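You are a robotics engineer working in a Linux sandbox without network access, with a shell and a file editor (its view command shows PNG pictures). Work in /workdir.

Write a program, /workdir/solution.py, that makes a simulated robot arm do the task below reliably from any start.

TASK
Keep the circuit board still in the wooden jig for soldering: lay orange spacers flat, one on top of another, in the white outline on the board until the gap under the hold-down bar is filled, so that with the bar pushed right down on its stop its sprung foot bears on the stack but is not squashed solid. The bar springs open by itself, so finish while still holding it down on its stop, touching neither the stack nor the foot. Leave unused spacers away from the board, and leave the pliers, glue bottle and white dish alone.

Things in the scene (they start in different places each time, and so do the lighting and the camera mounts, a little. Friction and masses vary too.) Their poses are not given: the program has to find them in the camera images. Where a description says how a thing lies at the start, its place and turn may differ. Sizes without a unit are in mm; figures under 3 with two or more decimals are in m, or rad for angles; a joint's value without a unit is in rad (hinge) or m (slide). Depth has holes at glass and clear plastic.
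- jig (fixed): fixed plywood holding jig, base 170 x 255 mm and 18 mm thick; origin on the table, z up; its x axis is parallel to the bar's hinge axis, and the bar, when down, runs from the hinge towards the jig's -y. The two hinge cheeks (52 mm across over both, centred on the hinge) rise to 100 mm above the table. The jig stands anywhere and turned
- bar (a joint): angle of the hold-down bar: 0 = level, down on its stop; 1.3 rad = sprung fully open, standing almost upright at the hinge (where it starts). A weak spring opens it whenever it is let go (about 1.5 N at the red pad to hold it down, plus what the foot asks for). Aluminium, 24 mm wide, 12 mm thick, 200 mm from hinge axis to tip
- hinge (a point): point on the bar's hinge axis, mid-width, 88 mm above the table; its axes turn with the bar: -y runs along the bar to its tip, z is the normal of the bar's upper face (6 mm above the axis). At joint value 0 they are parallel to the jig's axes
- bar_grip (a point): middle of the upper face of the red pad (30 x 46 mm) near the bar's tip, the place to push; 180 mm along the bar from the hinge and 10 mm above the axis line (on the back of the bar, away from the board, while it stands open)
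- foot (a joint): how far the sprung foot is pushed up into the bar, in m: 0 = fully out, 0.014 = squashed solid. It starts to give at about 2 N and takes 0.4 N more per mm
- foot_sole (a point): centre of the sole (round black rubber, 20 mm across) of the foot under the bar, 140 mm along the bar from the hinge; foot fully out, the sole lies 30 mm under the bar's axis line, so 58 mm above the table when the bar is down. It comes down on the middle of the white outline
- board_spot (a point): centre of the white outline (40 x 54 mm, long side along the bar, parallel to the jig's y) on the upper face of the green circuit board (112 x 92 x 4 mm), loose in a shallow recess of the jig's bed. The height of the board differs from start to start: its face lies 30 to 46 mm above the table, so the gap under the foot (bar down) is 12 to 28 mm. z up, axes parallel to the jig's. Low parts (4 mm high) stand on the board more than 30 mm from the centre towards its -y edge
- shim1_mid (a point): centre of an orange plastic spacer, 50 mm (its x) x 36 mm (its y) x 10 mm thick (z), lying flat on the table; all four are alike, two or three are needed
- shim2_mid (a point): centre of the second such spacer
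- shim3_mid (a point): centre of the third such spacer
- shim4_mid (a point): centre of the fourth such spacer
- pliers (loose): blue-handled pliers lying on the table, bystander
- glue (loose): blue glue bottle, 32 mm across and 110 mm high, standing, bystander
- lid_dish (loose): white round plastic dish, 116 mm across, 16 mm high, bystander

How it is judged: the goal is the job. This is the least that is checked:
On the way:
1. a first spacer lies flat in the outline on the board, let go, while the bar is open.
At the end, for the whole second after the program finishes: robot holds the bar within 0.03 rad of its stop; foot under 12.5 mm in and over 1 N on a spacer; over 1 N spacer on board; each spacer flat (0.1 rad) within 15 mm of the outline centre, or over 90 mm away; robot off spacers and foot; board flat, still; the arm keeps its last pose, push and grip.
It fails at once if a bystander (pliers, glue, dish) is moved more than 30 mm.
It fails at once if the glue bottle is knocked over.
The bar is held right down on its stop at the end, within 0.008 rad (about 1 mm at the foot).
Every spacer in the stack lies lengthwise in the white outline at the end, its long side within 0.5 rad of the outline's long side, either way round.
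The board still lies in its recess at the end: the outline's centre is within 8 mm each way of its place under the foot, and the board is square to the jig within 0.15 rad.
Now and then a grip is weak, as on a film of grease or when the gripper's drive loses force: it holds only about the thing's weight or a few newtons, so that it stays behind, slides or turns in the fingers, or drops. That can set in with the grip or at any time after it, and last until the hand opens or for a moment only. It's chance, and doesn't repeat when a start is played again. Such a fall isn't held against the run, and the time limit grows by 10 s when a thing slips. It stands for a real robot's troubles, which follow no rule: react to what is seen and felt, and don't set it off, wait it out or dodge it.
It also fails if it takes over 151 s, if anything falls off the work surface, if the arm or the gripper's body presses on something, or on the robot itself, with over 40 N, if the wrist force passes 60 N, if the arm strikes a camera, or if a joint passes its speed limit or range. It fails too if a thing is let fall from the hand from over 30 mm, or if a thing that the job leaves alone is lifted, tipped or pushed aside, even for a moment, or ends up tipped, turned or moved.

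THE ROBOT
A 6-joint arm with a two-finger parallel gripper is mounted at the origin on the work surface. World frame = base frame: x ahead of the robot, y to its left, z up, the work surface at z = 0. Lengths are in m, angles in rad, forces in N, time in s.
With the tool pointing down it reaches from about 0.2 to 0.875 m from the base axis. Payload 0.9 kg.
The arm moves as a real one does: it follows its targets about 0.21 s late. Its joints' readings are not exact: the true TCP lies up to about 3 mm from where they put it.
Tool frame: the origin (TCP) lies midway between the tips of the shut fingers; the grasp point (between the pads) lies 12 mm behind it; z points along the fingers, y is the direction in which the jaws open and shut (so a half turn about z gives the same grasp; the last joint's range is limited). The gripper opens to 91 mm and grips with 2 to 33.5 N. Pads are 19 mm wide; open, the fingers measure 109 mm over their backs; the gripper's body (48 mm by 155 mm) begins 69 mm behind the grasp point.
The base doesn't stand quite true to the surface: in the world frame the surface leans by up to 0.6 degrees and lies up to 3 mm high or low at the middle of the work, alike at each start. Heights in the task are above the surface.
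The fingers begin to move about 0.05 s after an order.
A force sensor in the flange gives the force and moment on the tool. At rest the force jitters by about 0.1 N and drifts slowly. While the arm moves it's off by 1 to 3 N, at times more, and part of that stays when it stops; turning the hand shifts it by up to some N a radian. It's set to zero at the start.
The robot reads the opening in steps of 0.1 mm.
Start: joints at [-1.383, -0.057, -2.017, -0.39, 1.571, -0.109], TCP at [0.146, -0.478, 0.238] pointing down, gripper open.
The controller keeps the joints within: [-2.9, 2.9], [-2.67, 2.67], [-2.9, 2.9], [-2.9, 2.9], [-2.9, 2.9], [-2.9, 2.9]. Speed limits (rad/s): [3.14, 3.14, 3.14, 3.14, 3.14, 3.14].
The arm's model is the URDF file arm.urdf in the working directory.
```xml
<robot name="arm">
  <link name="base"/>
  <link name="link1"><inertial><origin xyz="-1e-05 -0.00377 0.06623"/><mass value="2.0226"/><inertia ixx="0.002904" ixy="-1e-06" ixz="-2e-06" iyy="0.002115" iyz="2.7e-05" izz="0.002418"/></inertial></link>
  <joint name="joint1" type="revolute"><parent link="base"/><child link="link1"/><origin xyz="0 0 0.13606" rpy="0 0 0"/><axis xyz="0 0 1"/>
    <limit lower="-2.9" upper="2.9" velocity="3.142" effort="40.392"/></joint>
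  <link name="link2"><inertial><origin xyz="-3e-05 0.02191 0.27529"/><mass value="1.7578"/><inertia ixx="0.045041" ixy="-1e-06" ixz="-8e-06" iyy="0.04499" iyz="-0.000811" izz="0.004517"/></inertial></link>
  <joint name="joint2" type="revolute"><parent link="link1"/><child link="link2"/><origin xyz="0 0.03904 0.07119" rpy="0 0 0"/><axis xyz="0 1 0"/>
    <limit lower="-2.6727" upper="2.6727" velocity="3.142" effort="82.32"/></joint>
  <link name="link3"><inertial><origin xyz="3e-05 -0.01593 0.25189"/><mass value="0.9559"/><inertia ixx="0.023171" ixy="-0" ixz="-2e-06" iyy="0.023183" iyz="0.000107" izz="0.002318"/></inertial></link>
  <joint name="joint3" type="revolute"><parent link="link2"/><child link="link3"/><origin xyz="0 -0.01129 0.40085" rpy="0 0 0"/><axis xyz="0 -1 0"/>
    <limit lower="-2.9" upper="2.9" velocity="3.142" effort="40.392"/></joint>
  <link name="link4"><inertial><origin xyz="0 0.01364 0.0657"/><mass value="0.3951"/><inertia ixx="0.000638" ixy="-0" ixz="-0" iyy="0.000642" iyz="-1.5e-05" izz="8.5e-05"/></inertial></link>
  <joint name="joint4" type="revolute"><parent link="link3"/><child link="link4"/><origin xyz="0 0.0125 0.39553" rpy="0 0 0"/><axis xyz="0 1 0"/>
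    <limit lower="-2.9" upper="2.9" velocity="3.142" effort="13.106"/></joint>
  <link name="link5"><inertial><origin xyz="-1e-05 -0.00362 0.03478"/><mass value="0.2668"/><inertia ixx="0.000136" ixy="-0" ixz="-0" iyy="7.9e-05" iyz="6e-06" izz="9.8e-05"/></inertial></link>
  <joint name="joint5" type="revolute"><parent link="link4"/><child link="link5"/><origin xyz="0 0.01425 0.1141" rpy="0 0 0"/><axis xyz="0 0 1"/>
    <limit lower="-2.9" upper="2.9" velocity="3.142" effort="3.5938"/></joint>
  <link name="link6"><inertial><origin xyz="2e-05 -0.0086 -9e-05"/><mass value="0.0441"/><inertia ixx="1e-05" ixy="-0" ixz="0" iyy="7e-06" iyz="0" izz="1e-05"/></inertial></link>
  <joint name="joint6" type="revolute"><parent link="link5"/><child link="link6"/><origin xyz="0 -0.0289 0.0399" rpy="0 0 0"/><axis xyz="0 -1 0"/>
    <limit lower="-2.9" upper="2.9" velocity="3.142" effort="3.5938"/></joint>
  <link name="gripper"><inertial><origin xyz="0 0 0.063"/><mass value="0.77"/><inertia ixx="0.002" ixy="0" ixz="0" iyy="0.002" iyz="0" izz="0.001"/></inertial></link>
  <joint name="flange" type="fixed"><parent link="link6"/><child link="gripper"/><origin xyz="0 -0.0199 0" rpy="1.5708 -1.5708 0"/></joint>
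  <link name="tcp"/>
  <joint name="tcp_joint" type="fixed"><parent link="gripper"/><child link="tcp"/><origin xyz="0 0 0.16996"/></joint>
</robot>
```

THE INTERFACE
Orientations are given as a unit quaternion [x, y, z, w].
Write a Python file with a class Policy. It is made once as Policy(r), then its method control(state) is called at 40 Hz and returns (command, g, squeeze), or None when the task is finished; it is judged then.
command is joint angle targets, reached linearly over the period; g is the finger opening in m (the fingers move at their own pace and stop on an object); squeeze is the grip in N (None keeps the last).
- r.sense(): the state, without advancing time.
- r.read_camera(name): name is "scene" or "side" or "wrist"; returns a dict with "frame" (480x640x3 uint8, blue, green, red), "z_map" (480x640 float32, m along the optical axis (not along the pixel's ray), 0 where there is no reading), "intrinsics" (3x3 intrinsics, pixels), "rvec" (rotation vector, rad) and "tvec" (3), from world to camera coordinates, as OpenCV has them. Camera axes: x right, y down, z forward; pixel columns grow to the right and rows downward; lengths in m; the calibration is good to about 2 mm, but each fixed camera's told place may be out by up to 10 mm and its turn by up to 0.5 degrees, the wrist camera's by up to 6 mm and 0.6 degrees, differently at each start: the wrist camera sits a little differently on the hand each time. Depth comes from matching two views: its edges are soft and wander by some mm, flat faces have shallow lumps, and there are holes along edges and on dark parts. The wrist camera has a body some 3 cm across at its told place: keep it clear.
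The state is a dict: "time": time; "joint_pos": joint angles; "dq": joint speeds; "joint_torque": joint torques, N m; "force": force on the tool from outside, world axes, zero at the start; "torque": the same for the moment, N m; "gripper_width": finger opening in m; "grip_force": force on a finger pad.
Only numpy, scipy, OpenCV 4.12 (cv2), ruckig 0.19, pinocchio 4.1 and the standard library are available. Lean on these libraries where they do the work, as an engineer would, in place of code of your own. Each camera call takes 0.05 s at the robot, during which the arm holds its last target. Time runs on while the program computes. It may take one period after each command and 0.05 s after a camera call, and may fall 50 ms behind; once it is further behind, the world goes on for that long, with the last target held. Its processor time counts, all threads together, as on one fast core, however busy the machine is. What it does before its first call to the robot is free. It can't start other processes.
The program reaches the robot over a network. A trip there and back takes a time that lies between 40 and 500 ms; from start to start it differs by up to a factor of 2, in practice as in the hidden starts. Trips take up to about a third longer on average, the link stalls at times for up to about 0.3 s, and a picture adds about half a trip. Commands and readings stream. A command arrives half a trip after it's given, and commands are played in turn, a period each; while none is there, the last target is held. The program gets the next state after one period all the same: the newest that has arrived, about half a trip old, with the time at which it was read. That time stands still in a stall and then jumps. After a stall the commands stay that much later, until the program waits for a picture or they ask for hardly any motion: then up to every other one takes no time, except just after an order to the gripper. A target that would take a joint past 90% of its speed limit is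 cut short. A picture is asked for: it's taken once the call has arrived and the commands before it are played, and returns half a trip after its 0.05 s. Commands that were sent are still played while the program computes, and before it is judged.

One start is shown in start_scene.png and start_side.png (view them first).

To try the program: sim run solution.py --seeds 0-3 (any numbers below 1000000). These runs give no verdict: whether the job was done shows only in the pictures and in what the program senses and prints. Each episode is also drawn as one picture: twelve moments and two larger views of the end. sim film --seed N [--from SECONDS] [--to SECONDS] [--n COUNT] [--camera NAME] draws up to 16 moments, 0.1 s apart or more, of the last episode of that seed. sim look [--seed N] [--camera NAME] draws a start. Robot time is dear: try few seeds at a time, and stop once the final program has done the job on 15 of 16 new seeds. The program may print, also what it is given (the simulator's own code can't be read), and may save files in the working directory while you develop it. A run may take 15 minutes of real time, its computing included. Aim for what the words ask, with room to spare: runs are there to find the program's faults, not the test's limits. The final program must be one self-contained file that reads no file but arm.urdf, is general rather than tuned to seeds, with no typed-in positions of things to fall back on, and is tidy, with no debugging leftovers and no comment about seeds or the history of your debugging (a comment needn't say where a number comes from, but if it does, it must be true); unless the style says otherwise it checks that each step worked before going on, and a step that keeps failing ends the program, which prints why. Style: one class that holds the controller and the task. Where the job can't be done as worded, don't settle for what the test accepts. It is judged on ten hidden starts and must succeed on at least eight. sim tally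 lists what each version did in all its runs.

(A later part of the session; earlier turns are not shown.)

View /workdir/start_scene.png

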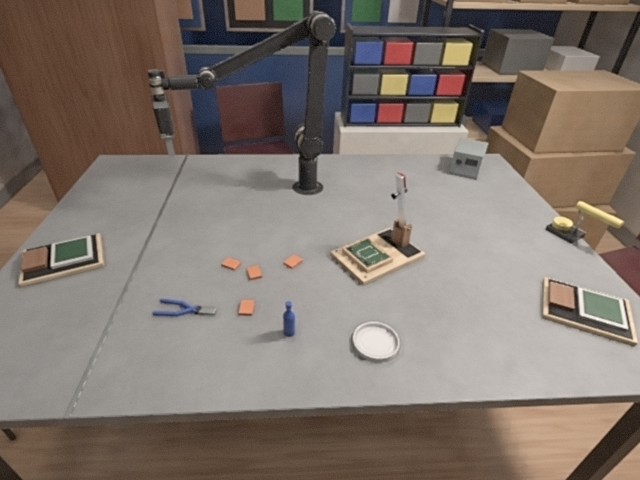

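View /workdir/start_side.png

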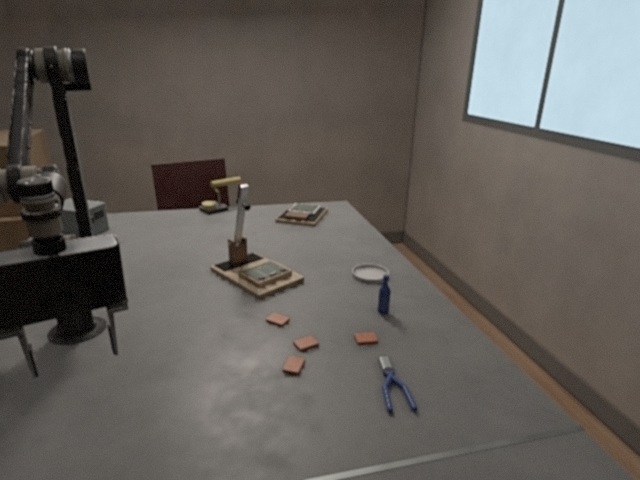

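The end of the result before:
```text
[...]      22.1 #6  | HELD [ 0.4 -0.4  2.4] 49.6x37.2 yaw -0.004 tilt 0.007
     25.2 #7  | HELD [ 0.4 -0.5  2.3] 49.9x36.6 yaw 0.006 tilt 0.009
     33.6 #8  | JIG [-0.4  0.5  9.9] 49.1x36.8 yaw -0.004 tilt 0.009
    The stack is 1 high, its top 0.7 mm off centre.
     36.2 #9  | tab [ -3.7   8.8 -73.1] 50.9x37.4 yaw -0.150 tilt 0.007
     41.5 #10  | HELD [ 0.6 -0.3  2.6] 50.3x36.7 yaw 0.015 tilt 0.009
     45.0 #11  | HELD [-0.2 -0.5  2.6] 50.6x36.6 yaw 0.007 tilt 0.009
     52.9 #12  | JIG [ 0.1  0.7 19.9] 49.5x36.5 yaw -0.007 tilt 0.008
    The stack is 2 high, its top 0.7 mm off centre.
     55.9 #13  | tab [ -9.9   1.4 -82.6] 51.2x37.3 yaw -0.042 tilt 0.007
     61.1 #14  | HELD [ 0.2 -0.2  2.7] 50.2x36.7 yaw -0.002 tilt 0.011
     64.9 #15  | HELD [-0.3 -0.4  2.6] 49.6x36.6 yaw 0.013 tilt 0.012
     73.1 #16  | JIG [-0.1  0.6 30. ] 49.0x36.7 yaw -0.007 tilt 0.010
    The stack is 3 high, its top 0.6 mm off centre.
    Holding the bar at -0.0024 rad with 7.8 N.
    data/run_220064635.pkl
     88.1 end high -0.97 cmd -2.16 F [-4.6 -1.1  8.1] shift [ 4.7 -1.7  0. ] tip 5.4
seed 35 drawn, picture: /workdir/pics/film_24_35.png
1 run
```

```bash
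cd /workdir; sim run solution.py --seeds 1000-1007 | tee f1.txt
```

```text
seed 1000: ran (75.13 s, 0.42 s of it while the program computed)
  peaks (forces smoothed over 0.04 s; joint_speed as a share of its limit): {'wrist_N': 15.99, 'joint_speed': 0.59}
  printed:
    The gap is 23.5 mm and takes 3 spacers.
    The stack is 1 high, its top 0.2 mm off centre.
    The stack is 2 high, its top 0.4 mm off centre.
    The stack is 3 high, its top 0.3 mm off centre.
    Holding the bar at -0.0023 rad with 7.3 N.
seed 1001: ran (70.18 s, 0.38 s of it while the program computed)
  peaks (forces smoothed over 0.04 s; joint_speed as a share of its limit): {'wrist_N': 13.59, 'joint_speed': 0.59}
  printed:
    The gap is 18.0 mm and takes 2 spacers.
    The stack is 1 high, its top 1.0 mm off centre.
    The stack is 2 high, its top 1.1 mm off centre.
    Holding the bar at -0.0021 rad with 5.1 N.
seed 1002: ran (82.36 s, 0.46 s of it while the program computed)
  peaks (forces smoothed over 0.04 s; joint_speed as a share of its limit): {'wrist_N': 13.25, 'joint_speed': 0.54}
  printed:
    The gap is 25.0 mm and takes 3 spacers.
    The stack is 1 high, its top 1.1 mm off centre.
    The stack is 2 high, its top 1.1 mm off centre.
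    The stack is 3 high, its top 0.9 mm off centre.
    Holding the bar at -0.0020 rad with 6.4 N.
seed 1003: ran (103.15 s, 0.37 s of it while the program computed)
  peaks (forces smoothed over 0.04 s; joint_speed as a share of its limit): {'wrist_N': 16.16, 'joint_speed': 0.36}
  printed:
    The gap is 22.8 mm and takes 3 spacers.
    The stack is 1 high, its top 0.4 mm off centre.
    The stack is 2 high, its top 0.7 mm off centre.
    Gripping again at 70 s: the spacer was slipping in the fingers.
    The stack is 3 high, its top 0.8 mm off centre.
    Holding the bar at -0.0019 rad with 4.9 N.
seed 1004: ran (93.64 s, 0.28 s of it while the program computed)
  peaks (forces smoothed over 0.04 s; joint_speed as a share of its limit): {'wrist_N': 11.71, 'joint_speed': 0.59}
  printed:
    The gap is 25.9 mm and takes 3 spacers.
    The stack is 1 high, its top 0.7 mm off centre.
    The stack is 2 high, its top 0.5 mm off centre.
    The stack is 3 high, its top 0.7 mm off centre.
    Holding the bar at -0.0016 rad with 6.8 N.
seed 1005: ran (93.41 s, 0.47 s of it while the program computed)
  peaks (forces smoothed over 0.04 s; joint_speed as a share of its limit): {'wrist_N': 15.97, 'joint_speed': 0.53}
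  printed:
    The gap is 25.5 mm and takes 3 spacers.
    The stack is 1 high, its top 0.5 mm off centre.
    The stack is 2 high, its top 0.6 mm off centre.
    The stack is 3 high, its top 0.6 mm off centre.
    Holding the bar at -0.0024 rad with 5.6 N.
seed 1006: ran (86.73 s, 0.3 s of it while the program computed)
  peaks (forces smoothed over 0.04 s; joint_speed as a share of its limit): {'wrist_N': 14.29, 'joint_speed': 0.52}
  printed:
    The gap is 22.6 mm and takes 3 spacers.
    The stack is 1 high, its top 0.1 mm off centre.
    Gripping again at 38 s: the spacer stayed behind.
    The stack is 2 high, its top 0.6 mm off centre.
    The stack is 3 high, its top 0.6 mm off centre.
    Holding the bar at -0.0015 rad with 7.5 N.
seed 1007: ran (91.31 s, 0.42 s of it while the program computed)
  peaks (forces smoothed over 0.04 s; joint_speed as a share of its limit): {'wrist_N': 13.46, 'joint_speed': 0.47}
  printed:
    The gap is 20.9 mm and takes 3 spacers.
    The stack is 1 high, its top 0.7 mm off centre.
    The stack is 2 high, its top 0.6 mm off centre.
    The stack is 3 high, its top 0.3 mm off centre.
    Holding the bar at -0.0022 rad with 6.5 N.
seed 1000 drawn, picture: /workdir/pics/film_32_1000.png
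seed 1001 drawn, picture: /workdir/pics/film_32_1001.png
seed 1002 drawn, picture: /workdir/pics/film_32_1002.png
seed 1003 drawn, picture: /workdir/pics/film_32_1003.png
seed 1004 drawn, picture: /workdir/pics/film_32_1004.png
seed 1005 drawn, picture: /workdir/pics/film_32_1005.png
seed 1006 drawn, picture: /workdir/pics/film_32_1006.png
seed 1007 drawn, picture: /workdir/pics/film_32_1007.png
8 run
```

```bash
cd /workdir; sim run solution.py --seeds 1008-1015 | tee f2.txt; python3 - <<'E'
import cv2,numpy as np,re
fs=re.findall(r'/workdir\S+png',open('f1.txt').read()+open('f2.txt').read())
T=[]
for f in fs:
    im=cv2.imread(f); a=cv2.resize(im[85:197,50:250],(400,225)); b=cv2.resize(im[535:647,950:1150],(400,225))
    T.append(cv2.resize(np.hstack([np.vstack([a,b]),im[675:,130:480],im[675:,600:]]),None,fx=.75,fy=.75))
for k in (0,1): cv2.imwrite(f'm{k}.png',np.vstack([np.hstack(T[i:i+2]) for i in range(8*k,8*k+8,2)]))
E
```

View /workdir/m0.png

View /workdir/m1.png

```text
seed 1008: ran (112.64 s, 0.36 s of it while the program computed)
  peaks (forces smoothed over 0.04 s; joint_speed as a share of its limit): {'wrist_N': 16.57, 'joint_speed': 0.39}
  printed:
    The gap is 21.6 mm and takes 3 spacers.
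    Gripping again at 32 s: the spacer was slipping in the fingers.
    Gripping again at 39 s: the spacer stayed behind.
    The stack is 1 high, its top 0.7 mm off centre.
    The stack is 2 high, its top 0.9 mm off centre.
    The stack is 3 high, its top 0.9 mm off centre.
    Holding the bar at -0.0022 rad with 7.8 N.
seed 1009: ran (75.75 s, 0.34 s of it while the program computed)
  peaks (forces smoothed over 0.04 s; joint_speed as a share of its limit): {'wrist_N': 13.07, 'joint_speed': 0.56}
  printed:
    The gap is 19.0 mm and takes 2 spacers.
    The stack is 1 high, its top 0.7 mm off centre.
    Gripping again at 42 s: the spacer stayed behind.
    The stack is 2 high, its top 1.3 mm off centre.
    Holding the bar at -0.0027 rad with 5.7 N.
seed 1010: ran (90.07 s, 0.33 s of it while the program computed)
  peaks (forces smoothed over 0.04 s; joint_speed as a share of its limit): {'wrist_N': 11.37, 'joint_speed': 0.65}
  printed:
    The gap is 21.6 mm and takes 3 spacers.
    The stack is 1 high, its top 0.2 mm off centre.
    The stack is 2 high, its top 0.3 mm off centre.
    The stack is 3 high, its top 0.1 mm off centre.
    Holding the bar at -0.0018 rad with 5.9 N.
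seed 1011: ran (78.83 s, 0.33 s of it while the program computed)
  peaks (forces smoothed over 0.04 s; joint_speed as a share of its limit): {'wrist_N': 17.19, 'joint_speed': 0.57}
  printed:
    The gap is 21.4 mm and takes 3 spacers.
    The stack is 1 high, its top 0.4 mm off centre.
    The stack is 2 high, its top 1.1 mm off centre.
    The stack is 3 high, its top 0.3 mm off centre.
    Holding the bar at -0.0027 rad with 6.7 N.
seed 1012: ran (63.35 s, 0.32 s of it while the program computed)
  peaks (forces smoothed over 0.04 s; joint_speed as a share of its limit): {'wrist_N': 15.64, 'joint_speed': 0.36}
  printed:
    The gap is 19.0 mm and takes 2 spacers.
    The stack is 1 high, its top 0.4 mm off centre.
    The stack is 2 high, its top 0.4 mm off centre.
    Holding the bar at -0.0015 rad with 3.0 N.
seed 1013: ran (84.17 s, 0.5 s of it while the program computed)
  peaks (forces smoothed over 0.04 s; joint_speed as a share of its limit): {'wrist_N': 15.25, 'joint_speed': 0.58}
  printed:
    The gap is 19.7 mm and takes 3 spacers.
    The stack is 1 high, its top 0.4 mm off centre.
    Gripping again at 38 s: the spacer stayed behind.
    The stack is 2 high, its top 0.8 mm off centre.
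    The stack is 3 high, its top 0.4 mm off centre.
    Holding the bar at -0.0021 rad with 7.3 N.
seed 1014: ran (72.68 s, 0.35 s of it while the program computed)
  peaks (forces smoothed over 0.04 s; joint_speed as a share of its limit): {'wrist_N': 12.27, 'joint_speed': 0.33}
  printed:
    The gap is 14.8 mm and takes 2 spacers.
    The stack is 1 high, its top 0.6 mm off centre.
    The stack is 2 high, its top 0.7 mm off centre.
    Holding the bar at -0.0028 rad with 4.8 N.
seed 1015: ran (92.61 s, 0.49 s of it while the program computed)
  peaks (forces smoothed over 0.04 s; joint_speed as a share of its limit): {'wrist_N': 14.75, 'joint_speed': 0.59}
  printed:
    The gap is 22.4 mm and takes 3 spacers.
    The stack is 1 high, its top 1.4 mm off centre.
    The stack is 2 high, its top 1.2 mm off centre.
    The stack is 3 high, its top 1.0 mm off centre.
    Holding the bar at -0.0023 rad with 6.4 N.
seed 1008 drawn, picture: /workdir/pics/film_40_1008.png
seed 1009 drawn, picture: /workdir/pics/film_40_1009.png
seed 1010 drawn, picture: /workdir/pics/film_40_1010.png
seed 1011 drawn, picture: /workdir/pics/film_40_1011.png
seed 1012 drawn, picture: /workdir/pics/film_40_1012.png
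seed 1013 drawn, picture: /workdir/pics/film_40_1013.png
seed 1014 drawn, picture: /workdir/pics/film_40_1014.png
seed 1015 drawn, picture: /workdir/pics/film_40_1015.png
8 run
```

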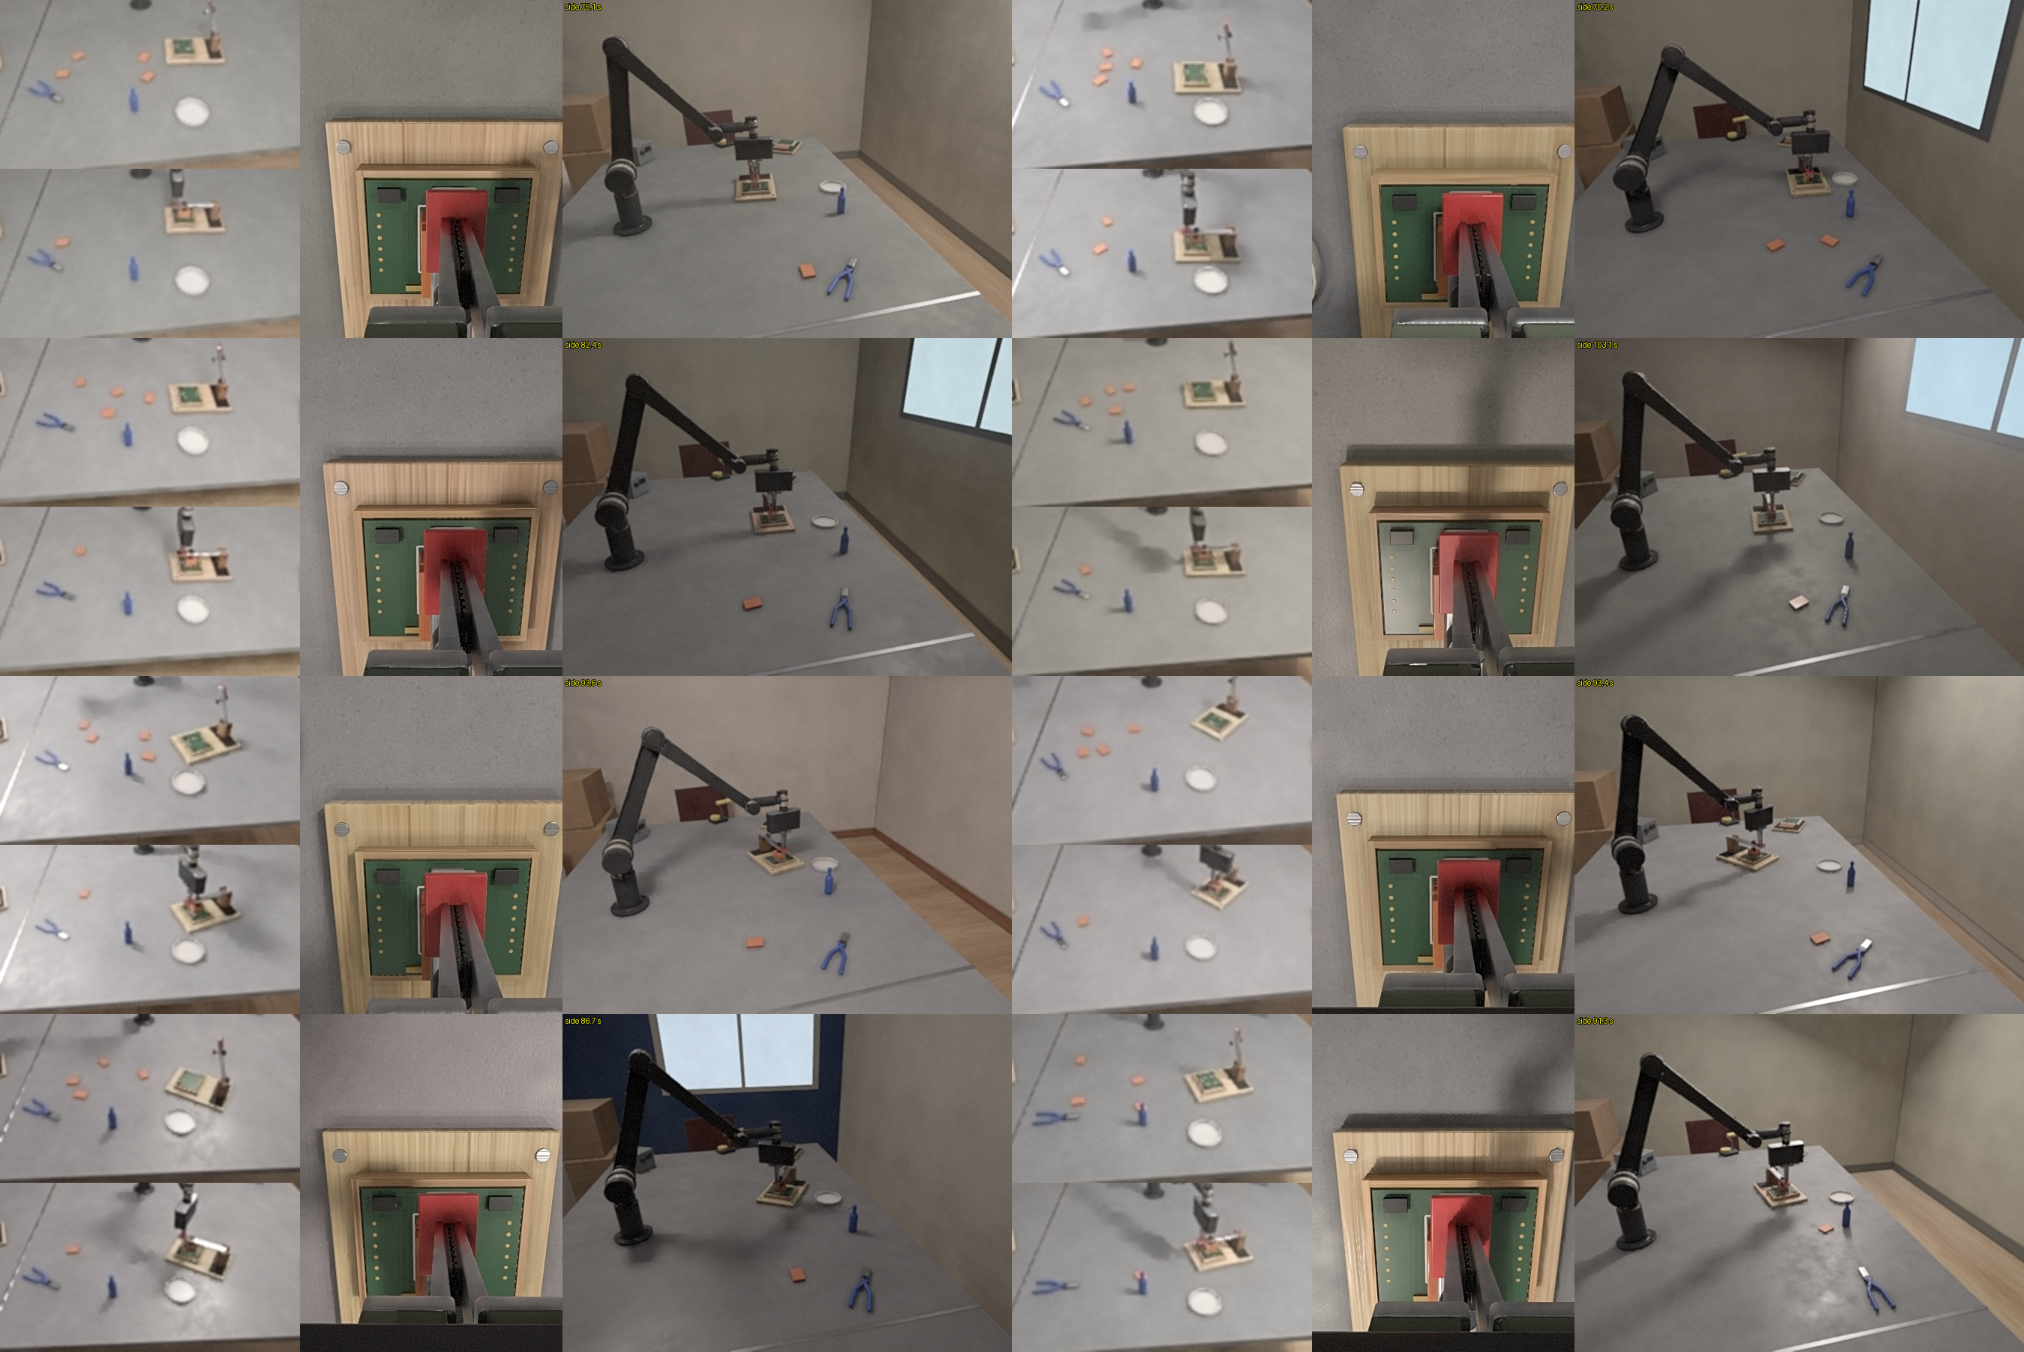

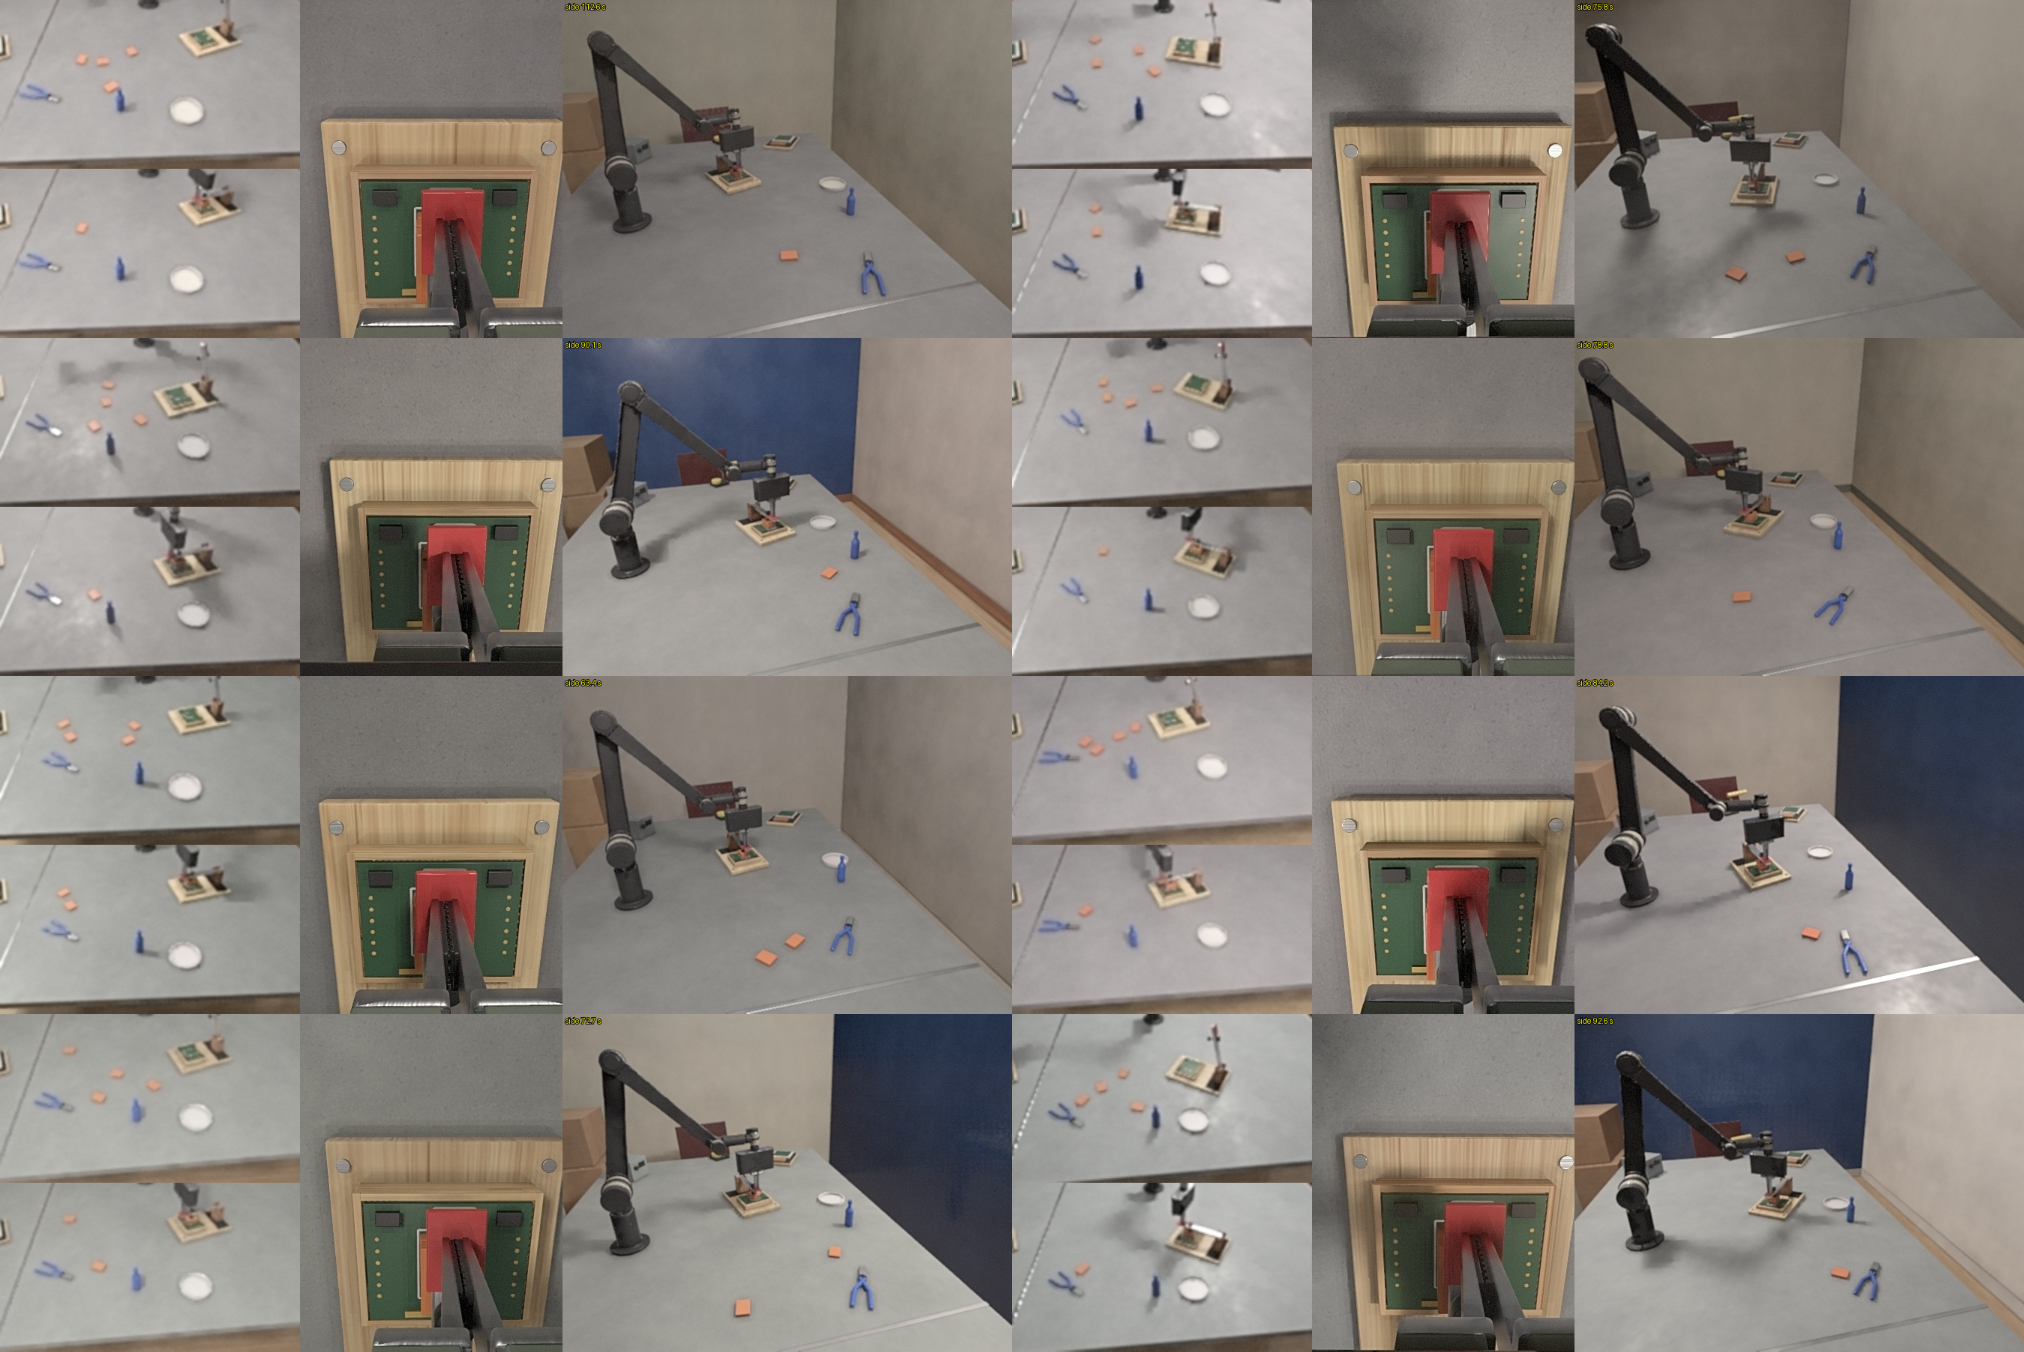

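```bash
cd /workdir; sim tally; mkdir -p dev_notes; mv cap?.py dev*.py inj*.py v?.py kin.py off.py lg.py bar.py ed.py *.txt m*.png dev_notes/; rm -rf data __pycache__; ls; grep -nE "^(import|from|class)|open\(|seed" solution.py
```

```text
versions 1-7: 12 runs
version 8, devb.py: 1 runs, on seeds 19; peak wrist force 12 N, highest fall 16 mm, largest shift of a thing to be left alone 0 mm
version 9, devc.py: 1 runs, on seeds 45; peak wrist force 14 N, highest fall 26 mm, largest shift of a thing to be left alone 0 mm
version 10, deva.py: 1 runs, on seeds 42; peak wrist force 16 N, highest fall 19 mm, largest shift of a thing to be left alone 0 mm
version 11, devb.py: 1 runs, on seeds 26; peak wrist force 12 N, highest fall 18 mm, largest shift of a thing to be left alone 0 mm
version 12, devc.py: 1 runs, on seeds 10; peak wrist force 14 N, highest fall 26 mm, largest shift of a thing to be left alone 0 mm
version 13, deva.py: 1 runs, on seeds 1; peak wrist force 12 N, highest fall 45 mm, largest shift of a thing to be left alone 0 mm
version 14, devb.py: 1 runs, on seeds 6; peak wrist force 14 N, highest fall 19 mm, largest shift of a thing to be left alone 0 mm
version 15, devc.py: 1 runs, on seeds 4; peak wrist force 11 N, highest fall 19 mm, largest shift of a thing to be left alone 0 mm
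version 16, deva.py: 1 runs, on seeds 1; peak wrist force 17 N, highest fall 19 mm, largest shift of a thing to be left alone 0 mm
version 17, devb.py: 1 runs, on seeds 19; peak wrist force 11 N, highest fall 23 mm, largest shift of a thing to be left alone 0 mm
version 18, dev.py: 2 runs, on seeds 14,35; peak wrist force 15 N, highest fall 0 mm, largest shift of a thing to be left alone 0 mm
version 19, solution.py as it stands: 16 runs, on seeds 1000-1015; peak wrist force 17 N, highest fall 0 mm, largest shift of a thing to be left alone 0 mm
arm.urdf
dev_notes
pics
solution.py
start_scene.png
start_side.png
8:from collections import deque
9:from itertools import product
10:from types import SimpleNamespace
12:import cv2
13:import numpy as np
14:import pinocchio as pin
15:from ruckig import InputParameter, Ruckig, Trajectory
16:from scipy import ndimage
56:class Policy:
```

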